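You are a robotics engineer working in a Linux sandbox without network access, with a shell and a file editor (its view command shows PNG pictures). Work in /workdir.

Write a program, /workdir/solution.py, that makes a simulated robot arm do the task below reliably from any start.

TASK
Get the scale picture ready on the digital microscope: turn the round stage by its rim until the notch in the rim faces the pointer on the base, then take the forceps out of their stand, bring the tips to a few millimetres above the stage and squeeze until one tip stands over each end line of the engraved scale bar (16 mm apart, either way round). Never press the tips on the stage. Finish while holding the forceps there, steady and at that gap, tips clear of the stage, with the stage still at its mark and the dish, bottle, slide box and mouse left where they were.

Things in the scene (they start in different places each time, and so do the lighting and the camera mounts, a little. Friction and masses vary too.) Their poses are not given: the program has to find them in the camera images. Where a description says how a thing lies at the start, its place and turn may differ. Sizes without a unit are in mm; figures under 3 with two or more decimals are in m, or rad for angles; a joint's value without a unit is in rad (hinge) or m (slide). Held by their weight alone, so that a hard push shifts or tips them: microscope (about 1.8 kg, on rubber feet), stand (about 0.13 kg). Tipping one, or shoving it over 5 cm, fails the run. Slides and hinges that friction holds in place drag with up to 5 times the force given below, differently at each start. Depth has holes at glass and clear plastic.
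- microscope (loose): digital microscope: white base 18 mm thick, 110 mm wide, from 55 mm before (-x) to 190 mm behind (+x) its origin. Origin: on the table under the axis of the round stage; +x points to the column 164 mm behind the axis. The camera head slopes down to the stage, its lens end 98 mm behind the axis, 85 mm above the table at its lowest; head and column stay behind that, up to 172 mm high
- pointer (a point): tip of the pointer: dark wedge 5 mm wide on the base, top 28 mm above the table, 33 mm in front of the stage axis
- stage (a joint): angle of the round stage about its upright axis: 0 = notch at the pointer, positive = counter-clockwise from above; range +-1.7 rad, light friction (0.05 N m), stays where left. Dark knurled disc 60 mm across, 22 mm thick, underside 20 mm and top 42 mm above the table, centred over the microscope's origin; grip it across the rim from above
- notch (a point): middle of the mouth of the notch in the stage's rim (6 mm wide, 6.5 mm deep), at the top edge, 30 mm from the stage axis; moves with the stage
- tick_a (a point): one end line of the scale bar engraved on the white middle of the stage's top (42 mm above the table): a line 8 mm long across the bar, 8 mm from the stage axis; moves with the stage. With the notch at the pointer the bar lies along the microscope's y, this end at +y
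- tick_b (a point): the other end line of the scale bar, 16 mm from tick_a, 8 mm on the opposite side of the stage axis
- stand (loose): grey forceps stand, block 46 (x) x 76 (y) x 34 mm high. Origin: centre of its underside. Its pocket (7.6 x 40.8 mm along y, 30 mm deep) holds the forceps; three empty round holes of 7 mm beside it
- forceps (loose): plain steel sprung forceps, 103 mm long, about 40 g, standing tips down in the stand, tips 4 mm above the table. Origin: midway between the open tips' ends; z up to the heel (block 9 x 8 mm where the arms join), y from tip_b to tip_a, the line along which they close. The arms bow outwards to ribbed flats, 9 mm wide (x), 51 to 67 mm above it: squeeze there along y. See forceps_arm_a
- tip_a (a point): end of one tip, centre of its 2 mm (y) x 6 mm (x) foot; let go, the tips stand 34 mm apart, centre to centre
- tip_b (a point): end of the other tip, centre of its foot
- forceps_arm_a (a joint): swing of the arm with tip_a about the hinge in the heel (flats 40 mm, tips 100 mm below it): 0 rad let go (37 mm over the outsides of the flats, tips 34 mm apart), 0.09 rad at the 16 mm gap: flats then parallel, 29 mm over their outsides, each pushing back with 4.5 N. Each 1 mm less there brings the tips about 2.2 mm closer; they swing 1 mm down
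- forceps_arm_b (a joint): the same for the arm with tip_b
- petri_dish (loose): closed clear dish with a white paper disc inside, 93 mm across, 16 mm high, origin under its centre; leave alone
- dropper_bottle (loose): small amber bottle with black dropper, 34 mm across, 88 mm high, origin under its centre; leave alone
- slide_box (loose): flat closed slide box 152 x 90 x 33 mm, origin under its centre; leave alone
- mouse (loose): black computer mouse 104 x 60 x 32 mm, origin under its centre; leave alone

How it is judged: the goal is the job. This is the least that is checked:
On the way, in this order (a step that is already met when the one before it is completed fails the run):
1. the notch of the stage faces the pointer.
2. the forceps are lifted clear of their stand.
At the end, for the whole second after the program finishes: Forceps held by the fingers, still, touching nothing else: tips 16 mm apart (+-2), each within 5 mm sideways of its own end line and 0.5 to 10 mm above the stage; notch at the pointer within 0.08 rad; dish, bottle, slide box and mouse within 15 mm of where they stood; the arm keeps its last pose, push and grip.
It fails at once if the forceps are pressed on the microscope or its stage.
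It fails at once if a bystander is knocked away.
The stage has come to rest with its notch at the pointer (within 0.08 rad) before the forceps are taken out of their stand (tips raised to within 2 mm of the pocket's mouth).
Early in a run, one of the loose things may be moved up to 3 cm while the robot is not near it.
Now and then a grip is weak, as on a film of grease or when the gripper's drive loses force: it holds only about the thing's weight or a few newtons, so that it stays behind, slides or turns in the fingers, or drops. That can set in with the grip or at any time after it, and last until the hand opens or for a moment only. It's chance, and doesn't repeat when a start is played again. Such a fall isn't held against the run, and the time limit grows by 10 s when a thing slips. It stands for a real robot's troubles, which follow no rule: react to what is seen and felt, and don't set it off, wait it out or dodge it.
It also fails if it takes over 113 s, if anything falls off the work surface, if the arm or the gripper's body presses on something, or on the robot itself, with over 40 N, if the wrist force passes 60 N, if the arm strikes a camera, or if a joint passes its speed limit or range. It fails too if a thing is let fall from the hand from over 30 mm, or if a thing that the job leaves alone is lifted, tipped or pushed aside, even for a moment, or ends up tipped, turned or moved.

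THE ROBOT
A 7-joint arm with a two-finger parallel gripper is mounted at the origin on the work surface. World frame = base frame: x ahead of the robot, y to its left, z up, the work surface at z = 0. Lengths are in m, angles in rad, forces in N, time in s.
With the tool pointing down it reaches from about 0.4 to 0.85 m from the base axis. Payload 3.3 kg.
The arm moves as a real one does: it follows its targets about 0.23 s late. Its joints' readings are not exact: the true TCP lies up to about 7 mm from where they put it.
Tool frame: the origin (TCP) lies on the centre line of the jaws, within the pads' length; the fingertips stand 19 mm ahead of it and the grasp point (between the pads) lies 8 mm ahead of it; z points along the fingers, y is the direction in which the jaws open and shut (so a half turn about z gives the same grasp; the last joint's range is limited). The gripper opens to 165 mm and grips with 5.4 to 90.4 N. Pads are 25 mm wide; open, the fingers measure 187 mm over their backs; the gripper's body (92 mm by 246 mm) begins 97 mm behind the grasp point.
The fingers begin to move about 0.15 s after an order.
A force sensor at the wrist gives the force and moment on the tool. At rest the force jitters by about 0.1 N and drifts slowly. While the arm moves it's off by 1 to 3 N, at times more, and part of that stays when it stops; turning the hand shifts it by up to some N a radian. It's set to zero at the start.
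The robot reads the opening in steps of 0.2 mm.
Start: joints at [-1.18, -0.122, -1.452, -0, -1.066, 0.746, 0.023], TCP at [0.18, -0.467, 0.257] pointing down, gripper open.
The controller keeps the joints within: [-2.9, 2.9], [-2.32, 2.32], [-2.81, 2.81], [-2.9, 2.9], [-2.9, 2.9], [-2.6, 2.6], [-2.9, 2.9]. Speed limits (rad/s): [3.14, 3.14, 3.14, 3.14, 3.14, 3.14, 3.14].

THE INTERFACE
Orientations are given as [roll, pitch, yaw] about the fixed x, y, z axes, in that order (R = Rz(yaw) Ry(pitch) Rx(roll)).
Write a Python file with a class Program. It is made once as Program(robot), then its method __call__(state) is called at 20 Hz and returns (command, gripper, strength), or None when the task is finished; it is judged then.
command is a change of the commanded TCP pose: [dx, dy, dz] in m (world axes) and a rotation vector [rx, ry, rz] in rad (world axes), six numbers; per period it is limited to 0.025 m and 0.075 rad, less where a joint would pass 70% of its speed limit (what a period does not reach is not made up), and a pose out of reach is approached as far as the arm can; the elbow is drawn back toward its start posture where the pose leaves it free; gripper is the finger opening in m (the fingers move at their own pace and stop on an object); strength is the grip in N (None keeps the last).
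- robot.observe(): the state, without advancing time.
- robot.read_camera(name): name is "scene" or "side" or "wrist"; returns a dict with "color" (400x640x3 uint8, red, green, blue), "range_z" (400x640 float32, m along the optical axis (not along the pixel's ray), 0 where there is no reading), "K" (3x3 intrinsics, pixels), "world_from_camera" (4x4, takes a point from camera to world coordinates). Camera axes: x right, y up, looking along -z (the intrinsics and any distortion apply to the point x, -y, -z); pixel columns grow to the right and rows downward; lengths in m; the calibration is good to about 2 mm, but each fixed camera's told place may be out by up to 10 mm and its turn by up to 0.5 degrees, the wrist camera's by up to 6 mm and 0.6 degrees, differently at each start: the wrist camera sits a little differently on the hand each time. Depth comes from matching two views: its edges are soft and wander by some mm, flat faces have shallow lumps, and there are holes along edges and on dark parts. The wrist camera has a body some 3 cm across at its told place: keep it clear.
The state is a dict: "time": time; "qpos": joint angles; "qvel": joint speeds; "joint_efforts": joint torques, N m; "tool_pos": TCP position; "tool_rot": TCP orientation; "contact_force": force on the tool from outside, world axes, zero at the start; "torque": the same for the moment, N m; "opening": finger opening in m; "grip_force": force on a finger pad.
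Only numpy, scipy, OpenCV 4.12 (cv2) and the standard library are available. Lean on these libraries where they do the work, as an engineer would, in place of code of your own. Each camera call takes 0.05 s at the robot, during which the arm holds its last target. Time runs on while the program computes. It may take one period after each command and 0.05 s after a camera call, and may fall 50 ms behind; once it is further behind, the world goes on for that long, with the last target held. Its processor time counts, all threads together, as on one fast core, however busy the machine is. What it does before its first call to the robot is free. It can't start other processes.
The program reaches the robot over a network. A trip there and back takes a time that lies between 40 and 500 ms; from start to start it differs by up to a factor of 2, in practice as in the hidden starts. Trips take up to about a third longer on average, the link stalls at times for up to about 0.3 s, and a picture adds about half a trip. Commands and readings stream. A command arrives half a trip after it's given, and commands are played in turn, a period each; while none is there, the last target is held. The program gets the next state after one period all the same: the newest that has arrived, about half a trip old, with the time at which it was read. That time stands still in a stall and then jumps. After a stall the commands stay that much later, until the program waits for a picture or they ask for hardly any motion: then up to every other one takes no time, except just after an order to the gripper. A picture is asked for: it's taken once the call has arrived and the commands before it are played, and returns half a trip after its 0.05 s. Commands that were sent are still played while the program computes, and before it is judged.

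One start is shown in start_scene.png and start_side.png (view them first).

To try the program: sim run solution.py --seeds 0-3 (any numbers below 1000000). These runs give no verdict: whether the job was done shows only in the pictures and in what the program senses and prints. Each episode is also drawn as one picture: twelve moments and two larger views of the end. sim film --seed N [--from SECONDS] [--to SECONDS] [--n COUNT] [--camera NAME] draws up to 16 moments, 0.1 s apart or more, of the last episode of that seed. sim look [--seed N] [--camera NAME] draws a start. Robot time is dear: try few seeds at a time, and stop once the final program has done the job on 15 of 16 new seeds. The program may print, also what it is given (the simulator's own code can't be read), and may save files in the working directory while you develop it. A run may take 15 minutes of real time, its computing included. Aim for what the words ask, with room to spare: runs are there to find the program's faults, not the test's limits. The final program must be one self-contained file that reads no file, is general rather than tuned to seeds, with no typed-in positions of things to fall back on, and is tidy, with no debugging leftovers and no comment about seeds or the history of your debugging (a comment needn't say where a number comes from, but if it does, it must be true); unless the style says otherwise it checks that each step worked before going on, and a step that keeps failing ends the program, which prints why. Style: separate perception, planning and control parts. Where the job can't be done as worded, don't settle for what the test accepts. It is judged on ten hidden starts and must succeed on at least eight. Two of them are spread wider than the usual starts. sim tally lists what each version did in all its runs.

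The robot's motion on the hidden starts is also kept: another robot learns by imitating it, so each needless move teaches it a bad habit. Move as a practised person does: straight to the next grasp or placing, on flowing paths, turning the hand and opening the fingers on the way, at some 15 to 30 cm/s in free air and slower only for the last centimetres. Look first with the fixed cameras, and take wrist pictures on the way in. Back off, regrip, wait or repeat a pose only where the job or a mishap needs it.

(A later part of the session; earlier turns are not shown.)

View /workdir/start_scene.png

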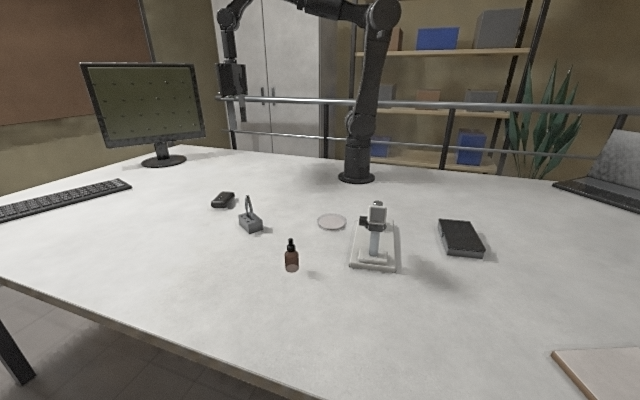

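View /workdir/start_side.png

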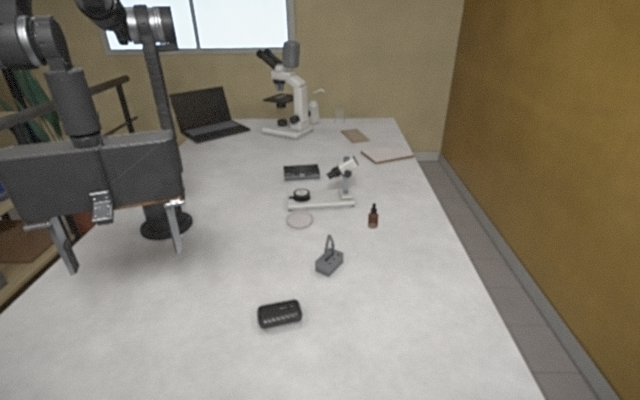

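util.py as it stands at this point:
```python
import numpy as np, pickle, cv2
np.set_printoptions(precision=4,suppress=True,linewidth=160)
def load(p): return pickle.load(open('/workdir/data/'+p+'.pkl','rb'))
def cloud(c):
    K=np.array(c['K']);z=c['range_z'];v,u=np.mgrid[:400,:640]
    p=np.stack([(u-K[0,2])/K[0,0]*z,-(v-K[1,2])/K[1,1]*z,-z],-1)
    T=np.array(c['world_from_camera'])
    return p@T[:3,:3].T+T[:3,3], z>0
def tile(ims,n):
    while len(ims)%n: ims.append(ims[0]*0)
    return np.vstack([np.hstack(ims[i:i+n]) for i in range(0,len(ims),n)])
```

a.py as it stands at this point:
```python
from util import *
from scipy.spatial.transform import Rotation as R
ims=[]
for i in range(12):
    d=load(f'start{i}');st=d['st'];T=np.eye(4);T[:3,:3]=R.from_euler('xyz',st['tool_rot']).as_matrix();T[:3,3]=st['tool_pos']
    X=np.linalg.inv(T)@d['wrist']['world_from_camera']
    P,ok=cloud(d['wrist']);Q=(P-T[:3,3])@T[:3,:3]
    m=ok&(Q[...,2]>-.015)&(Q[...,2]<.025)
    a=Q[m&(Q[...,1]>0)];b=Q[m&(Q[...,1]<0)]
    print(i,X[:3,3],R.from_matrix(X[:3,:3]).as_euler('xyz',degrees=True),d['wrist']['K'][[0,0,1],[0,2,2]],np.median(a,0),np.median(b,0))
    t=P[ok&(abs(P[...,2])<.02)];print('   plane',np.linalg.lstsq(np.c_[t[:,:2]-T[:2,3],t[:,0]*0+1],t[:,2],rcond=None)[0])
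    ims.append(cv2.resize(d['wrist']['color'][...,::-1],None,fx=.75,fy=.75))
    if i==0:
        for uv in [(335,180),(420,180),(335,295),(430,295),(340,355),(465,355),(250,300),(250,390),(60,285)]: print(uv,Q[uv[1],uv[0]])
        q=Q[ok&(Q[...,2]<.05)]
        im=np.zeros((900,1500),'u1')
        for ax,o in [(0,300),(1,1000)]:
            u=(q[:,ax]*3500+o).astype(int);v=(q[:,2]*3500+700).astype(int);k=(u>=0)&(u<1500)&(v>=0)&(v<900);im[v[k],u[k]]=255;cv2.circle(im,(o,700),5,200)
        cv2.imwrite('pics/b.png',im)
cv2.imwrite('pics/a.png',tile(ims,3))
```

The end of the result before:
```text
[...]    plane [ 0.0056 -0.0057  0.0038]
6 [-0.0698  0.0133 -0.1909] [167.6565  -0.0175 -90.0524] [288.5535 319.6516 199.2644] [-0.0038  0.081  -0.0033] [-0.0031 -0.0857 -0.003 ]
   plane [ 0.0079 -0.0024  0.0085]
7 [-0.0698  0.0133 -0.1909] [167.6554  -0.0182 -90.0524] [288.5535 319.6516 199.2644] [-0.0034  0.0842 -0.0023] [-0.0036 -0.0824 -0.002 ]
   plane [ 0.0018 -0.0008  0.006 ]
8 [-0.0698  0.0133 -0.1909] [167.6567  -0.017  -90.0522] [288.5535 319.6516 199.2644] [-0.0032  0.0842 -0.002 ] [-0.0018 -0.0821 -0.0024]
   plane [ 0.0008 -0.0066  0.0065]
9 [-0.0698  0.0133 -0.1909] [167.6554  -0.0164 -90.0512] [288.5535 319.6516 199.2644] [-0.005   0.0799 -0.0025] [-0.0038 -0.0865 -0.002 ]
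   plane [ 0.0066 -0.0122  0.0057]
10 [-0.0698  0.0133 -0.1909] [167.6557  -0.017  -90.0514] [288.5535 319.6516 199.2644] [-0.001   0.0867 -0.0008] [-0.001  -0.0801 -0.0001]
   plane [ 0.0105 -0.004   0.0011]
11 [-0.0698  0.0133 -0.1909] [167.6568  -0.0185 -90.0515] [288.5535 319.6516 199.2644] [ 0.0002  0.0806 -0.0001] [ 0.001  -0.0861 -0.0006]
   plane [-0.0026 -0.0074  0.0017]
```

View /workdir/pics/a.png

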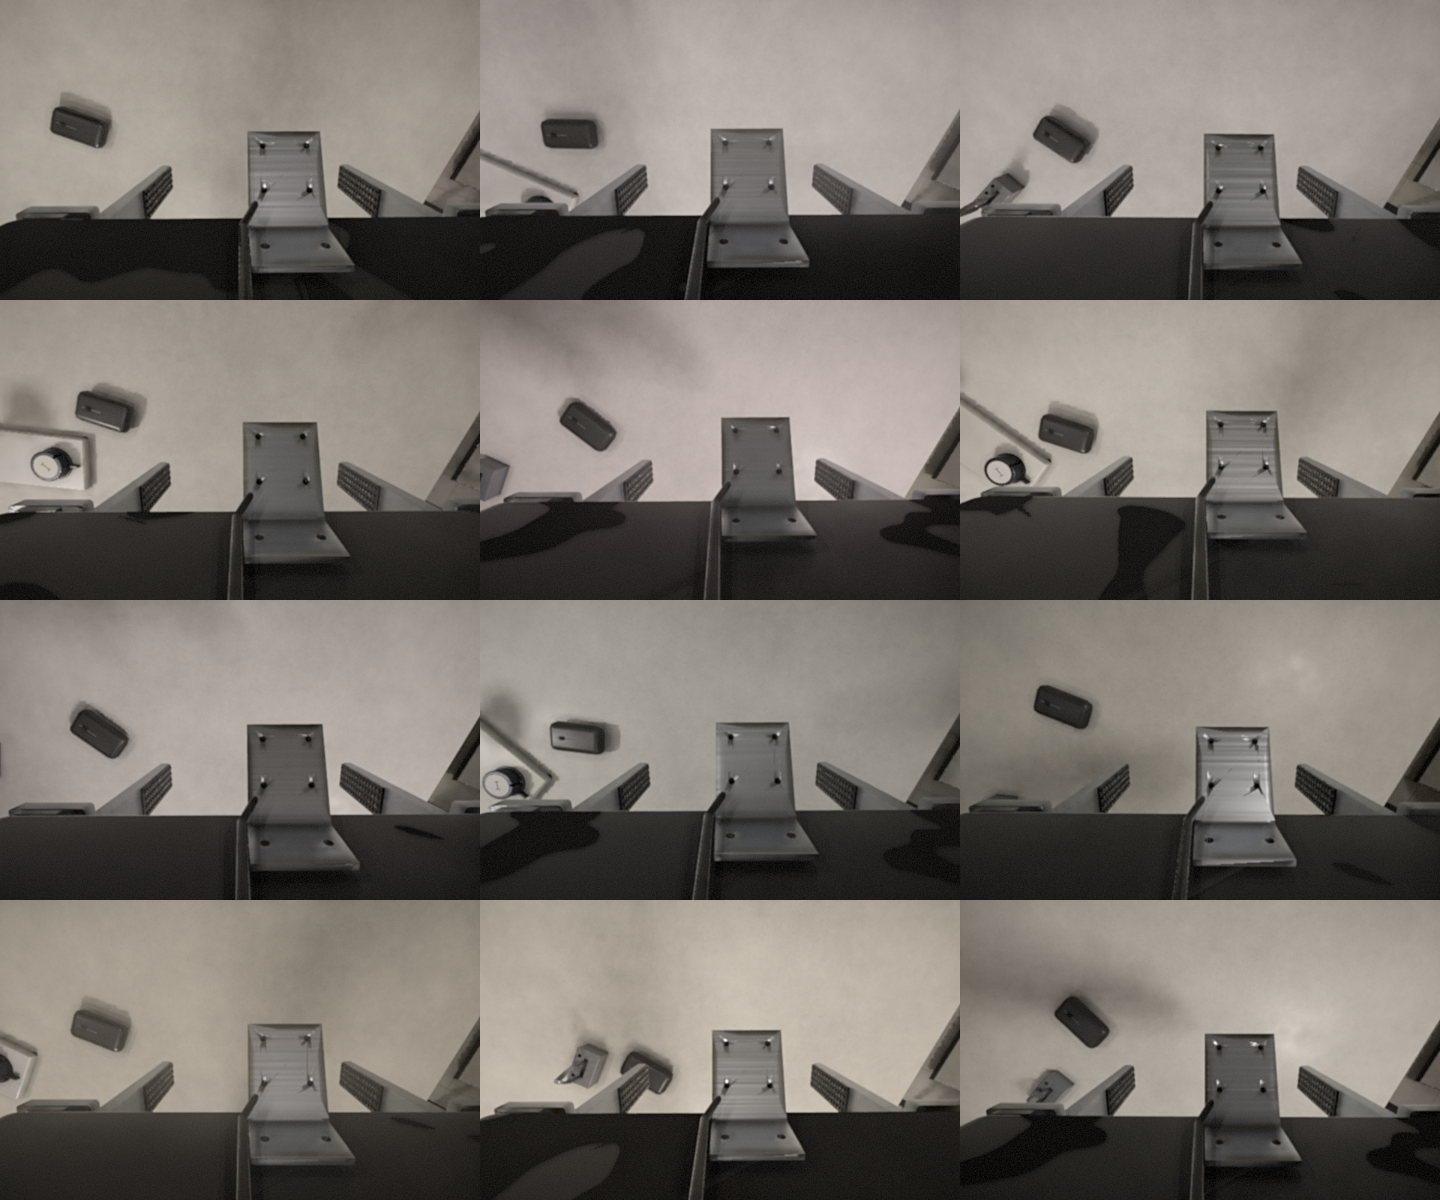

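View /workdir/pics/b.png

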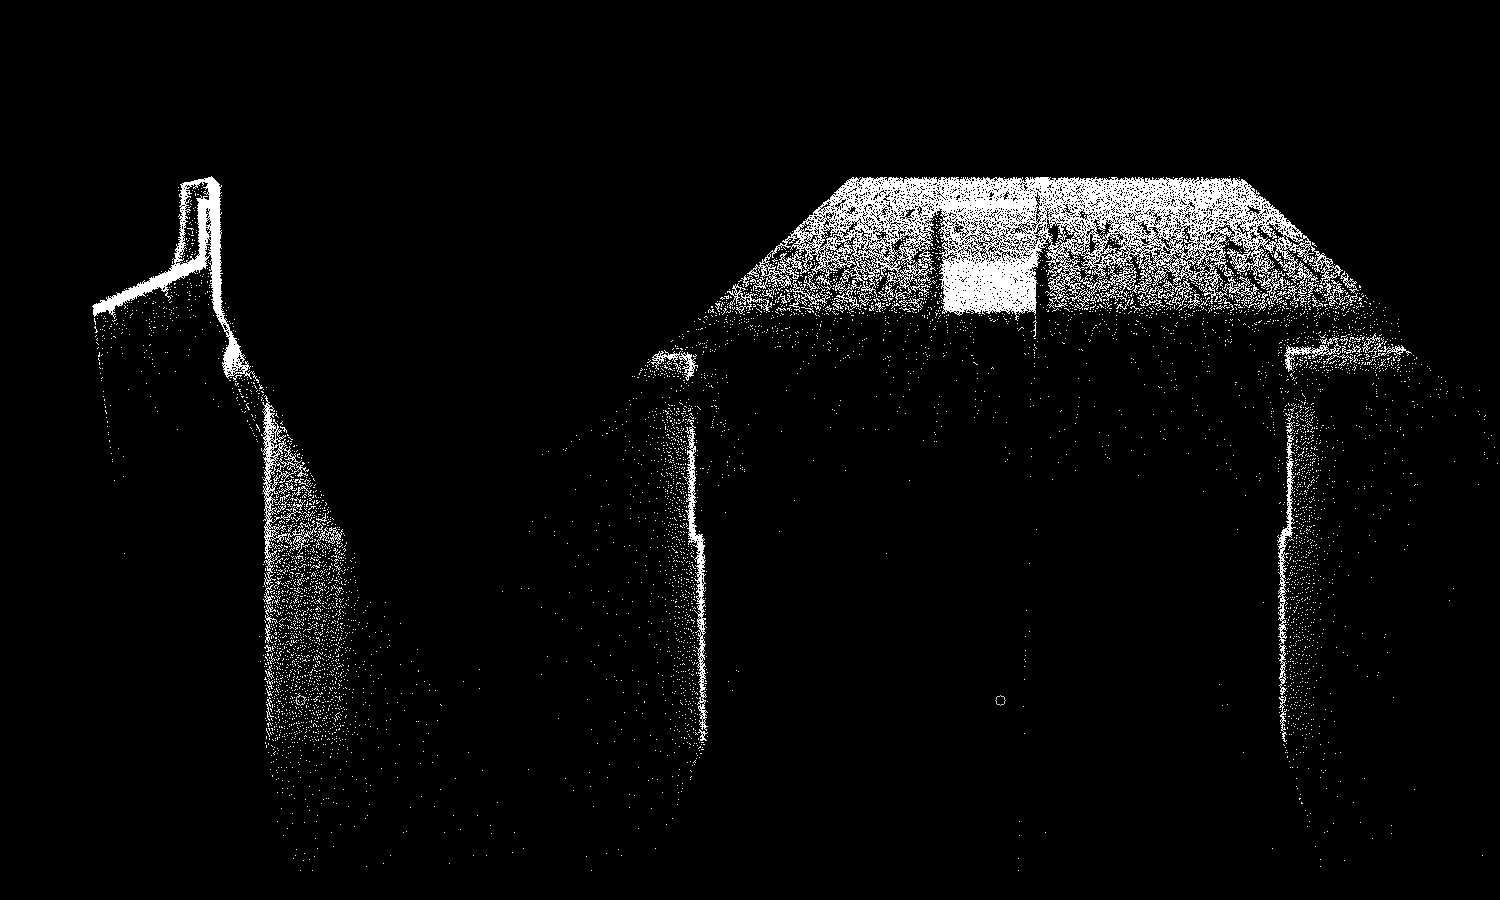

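```bash
cd /workdir; cat > a.py <<'E'
from util import *
ims=[]
for i in range(12):
    d=load(f'start{i}')
    for n in ['scene','side']:
        P,ok=cloud(d[n]);P=P[ok];P=P[(P[:,0]>.25)&(P[:,0]<.95)&(abs(P[:,1])<.55)]
        c=np.zeros(3);A=np.c_[P[:,:2],P[:,0]*0+1]
        for th in (.025,.01,.005):
            m=abs(P[:,2]-A@c)<th;c=np.linalg.lstsq(A[m],P[m,2],rcond=None)[0]
        P[:,2]-=A@c;print(i,n,c,P[m,2].std())
        P=P[np.argsort(P[:,2])];P=P[P[:,2]<.2]
        im=np.zeros((440,280,3),'u1');col=cv2.applyColorMap(np.clip((P[:,2]+.005)/.12*255,0,255).astype('u1'),cv2.COLORMAP_TURBO)[:,0]
        im[((.55-P[:,1])*400).astype(int),((P[:,0]-.25)*400).astype(int)]=col
        ims.append(im)
cv2.imwrite('pics/a.png',tile(ims[:18],6))
E
python3 a.py
```

View /workdir/pics/a.png

```text
0 scene [-0.0072  0.006   0.0122] 0.0012027866384377286
0 side [-0.0077  0.0042  0.002 ] 0.0016489368400489312
1 scene [ 0.0009  0.0045 -0.0066] 0.0011283747173784235
1 side [-0.0032 -0.0016 -0.0045] 0.0016846102190148848
2 scene [-0.0007  0.0081 -0.0072] 0.001207646080209023
2 side [ 0.0063  0.0031 -0.0057] 0.0017056646487306692
3 scene [ 0.0013 -0.0029 -0.0031] 0.0011544057747889113
3 side [ 0.0019 -0.0081 -0.0123] 0.0016390628326704338
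4 scene [-0.0056  0.0008  0.0105] 0.0012163212644874838
4 side [-0.005   0.0042  0.0021] 0.0017095277401121534
5 scene [-0.0045 -0.0036  0.0055] 0.001169061883497244
5 side [0.0017 0.0039 0.0049] 0.0017061986115781652
6 scene [0.0029 0.0006 0.0003] 0.001155610315063534
6 side [ 0.006  -0.0011 -0.0021] 0.001675066212483016
7 scene [-0.0063  0.0021  0.0058] 0.001161601091684541
7 side [-0.0009 -0.      0.0013] 0.0016884152224119393
8 scene [ 0.0043 -0.0064 -0.006 ] 0.0011471870884964296
8 side [-0.003  -0.0046 -0.001 ] 0.0017425364232723445
9 scene [ 0.0014  0.0064 -0.0046] 0.0012038630592395476
9 side [-0.0042  0.0069 -0.0006] 0.0016999764088747632
10 scene [ 0.0037  0.0037 -0.0025] 0.0011792111320023727
10 side [-0.0038  0.0057  0.0098] 0.0016923079945647872
11 scene [-0.005  -0.0021  0.0042] 0.001199312972481287
11 side [-0.0004  0.002   0.0079] 0.0017322111085278289
```

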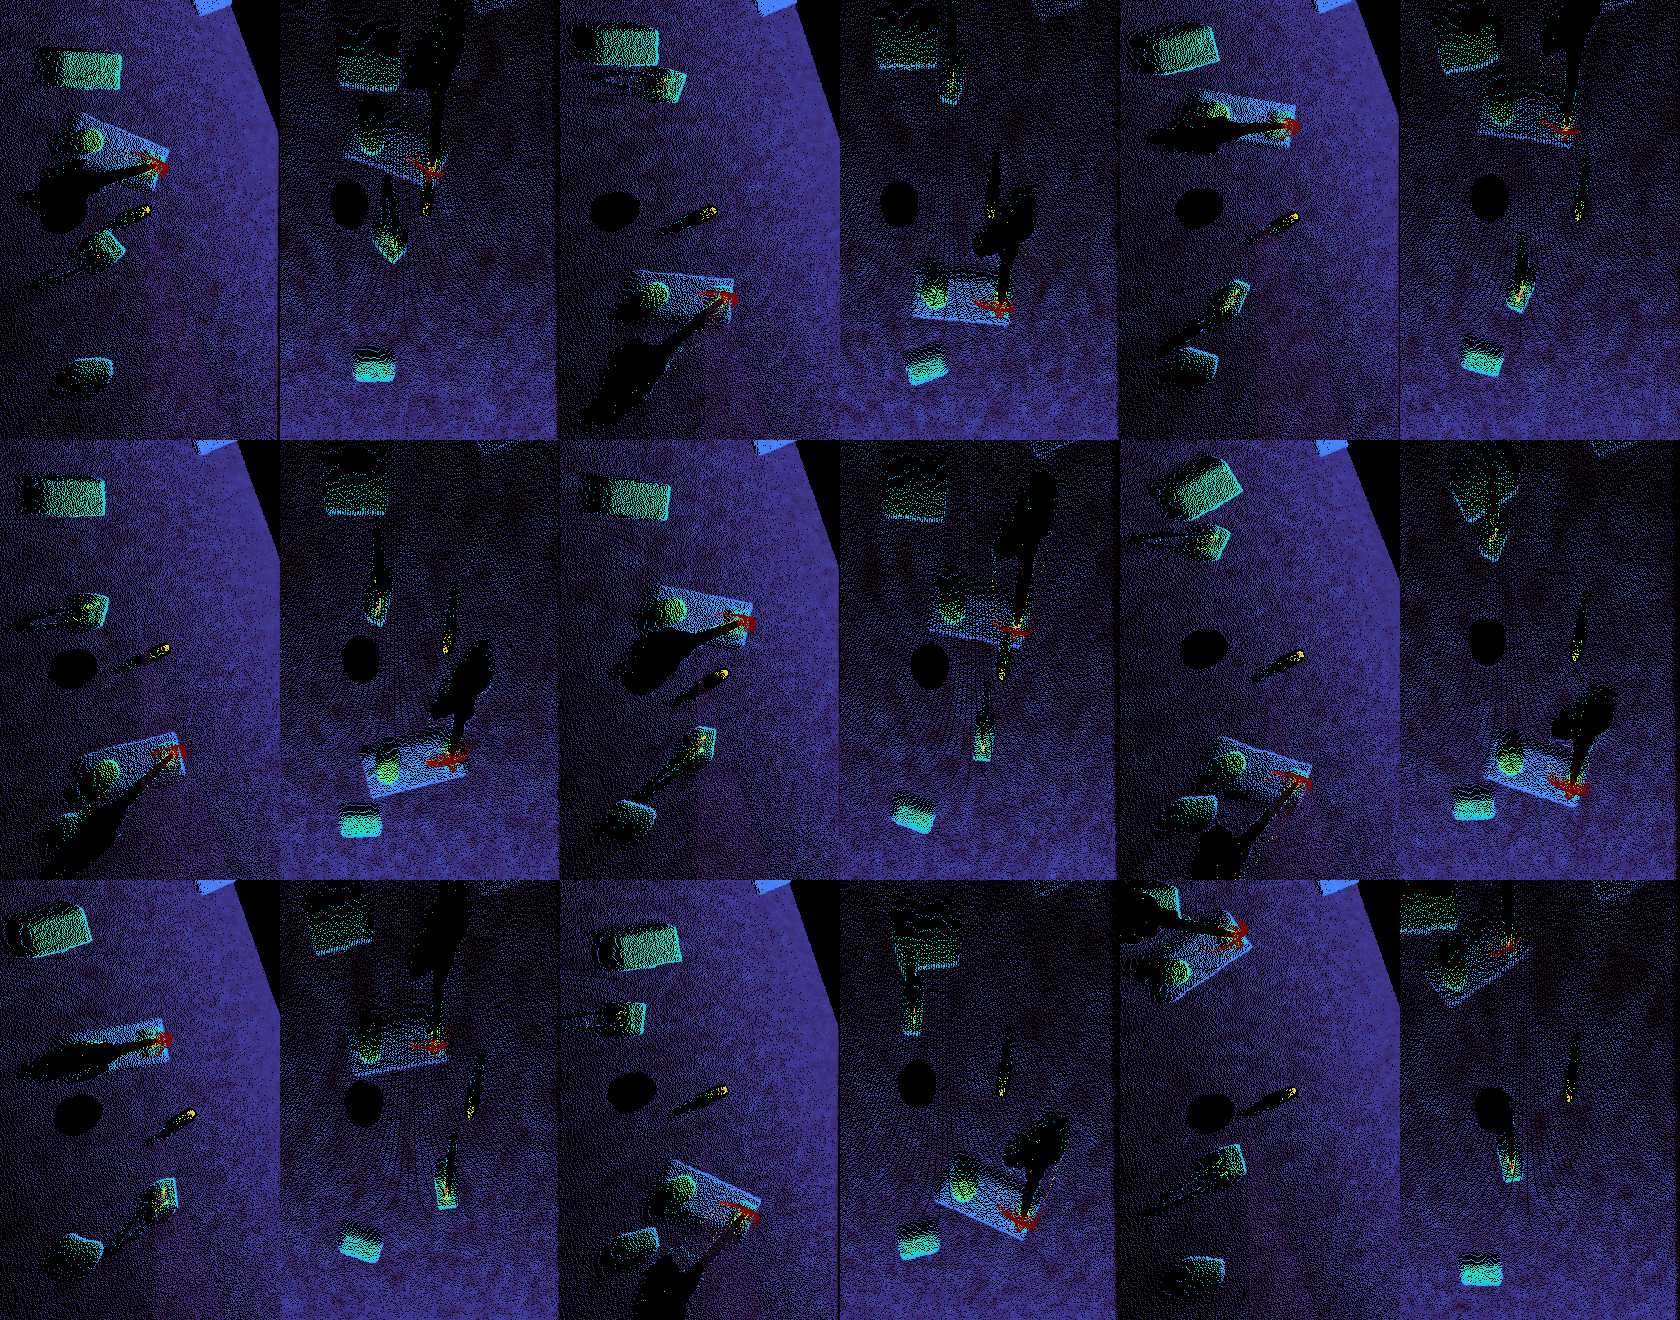

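```bash
cd /workdir; cat > base.py <<'E'
import cv2
import numpy as np
from scipy import ndimage, optimize
from scipy.interpolate import BSpline
from scipy.spatial.transform import Rotation
cv2.setNumThreads(1)
def rot2(a):
    return np.array([[np.cos(a), -np.sin(a)], [np.sin(a), np.cos(a)]])
def wrap(a,p=2*np.pi): return (a+p/2)%p-p/2
def cloud(c):
    K=np.array(c['K']);z=c['range_z'];v,u=np.mgrid[:400,:640]
    p=np.stack([(u-K[0,2])/K[0,0]*z,-(v-K[1,2])/K[1,1]*z,-z],-1)
    T=np.array(c['world_from_camera'])
    return (p@T[:3,:3].T+T[:3,3])[z>0]
def level(c):
    P=cloud(c);r=np.hypot(P[:,0],P[:,1]);P=P[(P[:,0]>.1)&(r>.25)&(r<1.05)&(P[:,2]>-.04)&(P[:,2]<.22)]
    c=np.zeros(3);A=np.c_[P[:,:2],P[:,0]*0+1]
    for th in (.025,.01,.005):
        m=abs(P[:,2]-A@c)<th;c=np.linalg.lstsq(A[m][::5],P[m,2][::5],rcond=None)[0]
    P[:,2]-=A@c
    return P
CELL=.005
def match(P,bands,half,yaws):
    lo=P[:,:2].min(0);ij=np.round((P[:,:2]-lo)/CELL).astype(int)
    H=np.full(ij.max(0)+1,-1.,'f4');np.maximum.at(H,tuple(ij.T),P[:,2].astype('f4'))
    H=np.where(H<-.5,cv2.dilate(H,np.ones((3,3))),H)
    L=[((H>a)&(H<b)).astype('f4') for a,b,_ in bands]
    n=int(half/CELL);g=np.mgrid[-n:n+1,-n:n+1].transpose(1,2,0)*CELL
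    best=(-1e9,)
    for yaw in yaws:
        x,y=(g@rot2(yaw)).transpose(2,0,1)
        S=sum(cv2.filter2D(l,-1,f(x,y).astype('f4'),borderType=cv2.BORDER_CONSTANT) for l,(_,_,f) in zip(L,bands))
        k=np.unravel_index(S.argmax(),S.shape)
        if S[k]>best[0]: best=(S[k],lo+np.array(k)*CELL,yaw)
    return best
def box(x,y,x0,x1,h): return 1.*((x>x0)&(x<x1)&(abs(y)<h))
MIC=[(-.01,.008,lambda x,y:-box(x,y,-.055,.19,.055)),
 (.012,.026,lambda x,y:2*box(x,y,-.055,.19,.055)-box(x,y,-.075,.21,.075)-2*(np.hypot(x,y)<.03)),
 (.034,.05,lambda x,y:3.*(np.hypot(x,y)<.03)),
 (.11,.185,lambda x,y:3*box(x,y,.1,.2,.025))]
STD=[(-.01,.008,lambda x,y:-box(x,y,-.023,.023,.038)),
 (.026,.115,lambda x,y:2*box(x,y,-.023,.023,.038)-box(x,y,-.043,.043,.058)),
 (.055,.115,lambda x,y:2*box(x,y,-.012,.012,.022))]
def coarse(pics):
    P=np.vstack([level(c) for c in pics])
    m=match(P,MIC,.225,np.radians(np.arange(-180,180,8)))
    q=(P[:,:2]-m[1])@rot2(m[2])
    s=match(P[box(*q.T,-.07,.22,.07)==0],STD,.075,np.radians(np.arange(-90,90,10)))
    return m,s
E
cat > a.py <<'E'
from util import *
import base,time
for i in range(12):
    d=load(f'start{i}');t=time.process_time()
    print(i,*[f'{a:.0f} {b} {c:.2f} |' for k in (['scene','side'],['scene']) for a,b,c in base.coarse([d[n] for n in k])],time.process_time()-t)
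E
OMP_NUM_THREADS=1 python3 a.py
```

```text
0 1249 [0.48   0.1917] -0.35 | 150 [0.34   0.8867] 0.70 | 1117 [0.47   0.1967] -0.35 | 82 [ 0.505  -0.0783] 0.52 | 1.255367469
1 1389 [ 0.49   -0.1927] -0.07 | 134 [0.35   0.8773] 0.70 | 1186 [ 0.49   -0.1877] -0.07 | 97 [0.52   0.3423] -1.40 | 1.2651103499999998
2 1255 [0.5    0.2666] -0.21 | 152 [0.345  0.8866] 0.52 | 1009 [0.495  0.2666] -0.21 | 120 [ 0.53   -0.1934] -0.52 | 1.256803821
3 1389 [ 0.52  -0.278] 0.21 | 136 [0.35  0.887] 0.70 | 1046 [ 0.52  -0.278] 0.21 | 85 [0.485 0.122] 0.17 | 1.244922307
4 1260 [0.535  0.1215] -0.21 | 129 [ 0.61   -0.2085] -0.17 | 1141 [0.535  0.1265] -0.21 | 115 [ 0.595  -0.2135] -0.52 | 1.246012587
5 1395 [ 0.53  -0.258] -0.35 | 122 [0.33  0.882] 0.00 | 1174 [ 0.535 -0.258] -0.35 | 90 [0.47  0.297] -0.70 | 1.2494890810000001
6 1158 [0.48   0.1177] 0.21 | 142 [ 0.665  -0.2373] 0.17 | 720 [0.48   0.1127] 0.21 | 110 [ 0.665  -0.2373] 0.35 | 1.2601583340000007
7 1330 [ 0.56   -0.2179] -0.49 | 135 [0.33   0.8821] 0.70 | 1109 [ 0.56   -0.2179] -0.49 | 95 [0.42   0.2121] -1.05 | 1.2528797760000003
8 1131 [0.39   0.3066] 0.63 | 112 [0.345  0.8716] 0.70 | 1189 [0.395  0.3216] 0.63 | 94 [ 0.515  -0.1734] 0.87 | 1.2589079929999993
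9 1280 [ 0.625  -0.2175] -0.21 | 139 [0.33   0.8825] 1.05 | 1152 [ 0.62   -0.2275] -0.07 | 98 [0.59   0.0325] -1.57 | 1.2450211670000009
10 1255 [0.515  0.1909] 0.07 | 140 [0.34   0.8809] 0.87 | 728 [0.52   0.1909] 0.07 | 89 [ 0.41   -0.3091] 0.17 | 1.2529666160000001
11 1187 [0.39   0.2908] -0.35 | 136 [ 0.445  -0.2442] -0.17 | 1008 [0.39   0.2908] -0.35 | 119 [ 0.44   -0.2492] -0.52 | 1.2445855360000007
```

```bash
cd /workdir; python3 - <<'E'
s=open('base.py').read()
s=s[:s.index('CELL=')].replace('r<1.05','r<1.0')
s+='''
def clusters(P,cell=.015,least=4):
    ij=((P[:,:2]-P[:,:2].min(0))/cell).astype(int)
    g=np.zeros(ij.max(0)+1,bool);g[tuple(ij.T)]=1
    lab,n=ndimage.label(g,np.ones((3,3)));l=lab[tuple(ij.T)]
    return [P[l==k] for k in range(1,n+1) if (l==k).sum()>=least]
def box(q,x0,x1,h): return (q[...,0]>x0)&(q[...,0]<x1)&(abs(q[...,1])<h)
def near(P,c,r): return P[np.hypot(*(P[:,:2]-c).T)<r]
def band(P,a,b): return P[(P[:,2]>a)&(P[:,2]<b)]
def coarse(pics):
    P=np.vstack([level(c) for c in pics])
    best=(-1e9,)
    for h in clusters(band(P,.12,.18),least=30):
        c=np.median(h[:,:2],0);N=near(P,c,.24);b=band(N,.012,.026);t=band(N,.036,.048);f=band(N,-1,.006)[::3]
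        for yaw in np.radians(np.arange(-180,180,3)):
            L=lambda Q:(Q[:,:2]-c)@rot2(yaw)+[.165,0]
            s=box(L(b),-.055,.19,.055).sum()+box(L(t),-.04,.04,.035).sum()-3*box(L(f),-.055,.19,.055).sum()
            if s>best[0]:best=(s,c-rot2(yaw)[:,0]*.165,yaw)
    m=(best[0],np.median(band(near(P,best[1],.055),.037,.048)[:,:2],0),best[2])
    P=P[~box((P[:,:2]-m[1])@rot2(m[2]),-.07,.22,.07)]
    best=(-1e9,)
    for h in clusters(band(P,.055,.115)):
        c=np.median(h[:,:2],0);N=near(P,c,.07);b=band(N,.02,.042);f=band(N,-1,.008)
        for yaw in np.radians(np.arange(-90,90,6)):
          for dx in (-.012,-.006,0,.006,.012):
            L=lambda Q:(Q[:,:2]-c)@rot2(yaw)+[dx,0]
            s=box(L(b),-.024,.024,.04).sum()-box(L(f),-.024,.024,.04).sum()
            if s>best[0]:best=(s,c,yaw)
    return m,best
'''
open('base.py','w').write(s)
E
OMP_NUM_THREADS=1 python3 a.py
cat base.py > cap1.py; cat >> cap1.py <<'E'
import pickle
class Program:
    def __init__(s,r): s.r=r;s.g=s.run();s.log=[]
    def __call__(s,st):
        s.st=st;c=next(s.g,None);s.log.append((st,s.p.copy()));return c
    def go(s,p,op,v=.25):
        p=np.array(p);a=s.p.copy();n=int(max(np.linalg.norm((p-a)[:3])/v,abs(p[3]-a[3])/.7,.5)*20)+4
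        for k in range(1,n+1):
            t=k/n;q=a+(p-a)*(3*t*t-2*t**3);d=q-s.p;s.p=q
            yield [*d[:3],0,0,d[3]],op,20
    def snap(s):
        c=s.r.read_camera('wrist');c['st']=s.r.observe();c['cmd']=s.p.copy();s.pics.append(c)
    def run(s):
        s.p=np.r_[s.st['tool_pos'],s.st['tool_rot'][2]];s.pics=[]
        f=[s.r.read_camera(n) for n in('scene','side')];s.snap()
        m,t=coarse(f)
        for o,z,op in((m,.14,.1),(t,.16,.07)):
            yield from s.go([*(o[1]-rot2(o[2])[:,0]*.09),z,np.pi+o[2]],op);s.snap();s.snap()
            yield from s.go([*(o[1]-rot2(o[2])@[.02,.07]),.16,np.pi+o[2]+.3],op);s.snap()
        tag=int(abs(f[0]['world_from_camera'][0,3])*1e7)
        pickle.dump((s.pics,s.log),open(f'/workdir/data/w_{tag}.pkl','wb'))
E
sim run cap1.py --seeds 0-3;  i=0; for t in 11751628 11796867 11931893 11937147; do mv data/w_$t.pkl data/w$i.pkl; i=$((i+1)); done
cat > b.py <<'E'
from util import *
cv2.imwrite('pics/a.png',tile([load(f'w{i}')[0][k]['color'][...,::-1] for i in range(4) for k in (1,3,4)],3))
E
python3 b.py
```

View /workdir/pics/a.png

```text
0 1879 [0.4835 0.1938] -0.37 | 411 [ 0.5252 -0.0614] 0.73 | 1122 [0.4857 0.1977] -0.31 | 134 [ 0.4999 -0.0832] 0.73 | 0.13177432200000003
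1 2690 [ 0.4915 -0.1913] -0.10 | 377 [0.5221 0.344 ] -0.31 | 829 [ 0.496  -0.1816] 0.00 | 241 [0.5106 0.3442] -0.63 | 0.13354894499999997
2 1457 [0.5028 0.2691] -0.21 | 333 [ 0.5448 -0.1925] -0.31 | 868 [0.5021 0.2711] -0.16 | 124 [ 0.5292 -0.2053] -0.52 | 0.1300516
3 3055 [ 0.521  -0.2801] 0.21 | 284 [0.491  0.1316] -0.10 | 710 [ 0.5242 -0.2736] 0.31 | 163 [0.4694 0.1292] -0.52 | 0.132158832
4 2040 [0.5386 0.1226] -0.16 | 376 [ 0.6052 -0.2155] -0.10 | 1102 [0.5426 0.1261] -0.10 | 184 [ 0.6022 -0.2157] -0.21 | 0.1430768950000001
5 3136 [ 0.5305 -0.2601] -0.37 | 317 [0.4807 0.3035] -0.52 | 925 [ 0.5402 -0.2544] -0.16 | 265 [0.4784 0.2987] -0.42 | 0.16116478599999995
6 1350 [0.4769 0.1166] 0.10 | 475 [ 0.6632 -0.2358] 0.00 | 596 [0.48   0.1445] 0.16 | 254 [ 0.6577 -0.2436] 0.21 | 0.1244973439999999
7 3273 [ 0.5618 -0.2231] -0.42 | 304 [0.4307 0.2081] -0.10 | 1143 [ 0.5642 -0.2147] -0.31 | 145 [0.4096 0.2085] -0.31 | 0.15736629200000007
8 1423 [0.3976 0.3146] 0.47 | 313 [ 0.5257 -0.1655] 0.10 | 962 [0.4024 0.3209] 0.47 | 96 [ 0.502  -0.1667] -0.10 | 0.1336632739999999
9 3374 [ 0.6282 -0.223 ] -0.10 | 310 [0.4516 0.0747] 0.00 | 1264 [ 0.6316 -0.2194] 0.00 | 120 [0.4243 0.0705] 0.00 | 0.158904583
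10 1435 [0.5153 0.1858] 0.05 | 408 [ 0.4152 -0.3098] -0.10 | 734 [0.5465 0.2164] 0.10 | 108 [ 0.4007 -0.3144] -0.21 | 0.13096188200000003
11 1393 [0.3951 0.2837] -0.31 | 374 [ 0.4453 -0.2447] -0.42 | 773 [0.3997 0.2874] -0.21 | 119 [ 0.4371 -0.2496] -0.42 | 0.13148047099999993
seed 0: ran (11.37 s, 0.12 s of it while the program computed)
  peaks (forces smoothed over 0.04 s; joint_speed as a share of its limit): {'wrist_N': 2.1, 'joint_speed': 0.48}
seed 1: ran (12.71 s, 0.14 s of it while the program computed)
  peaks (forces smoothed over 0.04 s; joint_speed as a share of its limit): {'wrist_N': 2.16, 'joint_speed': 0.33}
seed 2: ran (13.49 s, 0.12 s of it while the program computed)
  peaks (forces smoothed over 0.04 s; joint_speed as a share of its limit): {'wrist_N': 2.17, 'joint_speed': 0.35}
seed 3: ran (12.23 s, 0.14 s of it while the program computed)
  peaks (forces smoothed over 0.04 s; joint_speed as a share of its limit): {'wrist_N': 2.08, 'joint_speed': 0.36}
seed 0 drawn, picture: /workdir/pics/film_16_0.png
seed 1 drawn, picture: /workdir/pics/film_16_1.png
seed 2 drawn, picture: /workdir/pics/film_16_2.png
seed 3 drawn, picture: /workdir/pics/film_16_3.png
4 run
```

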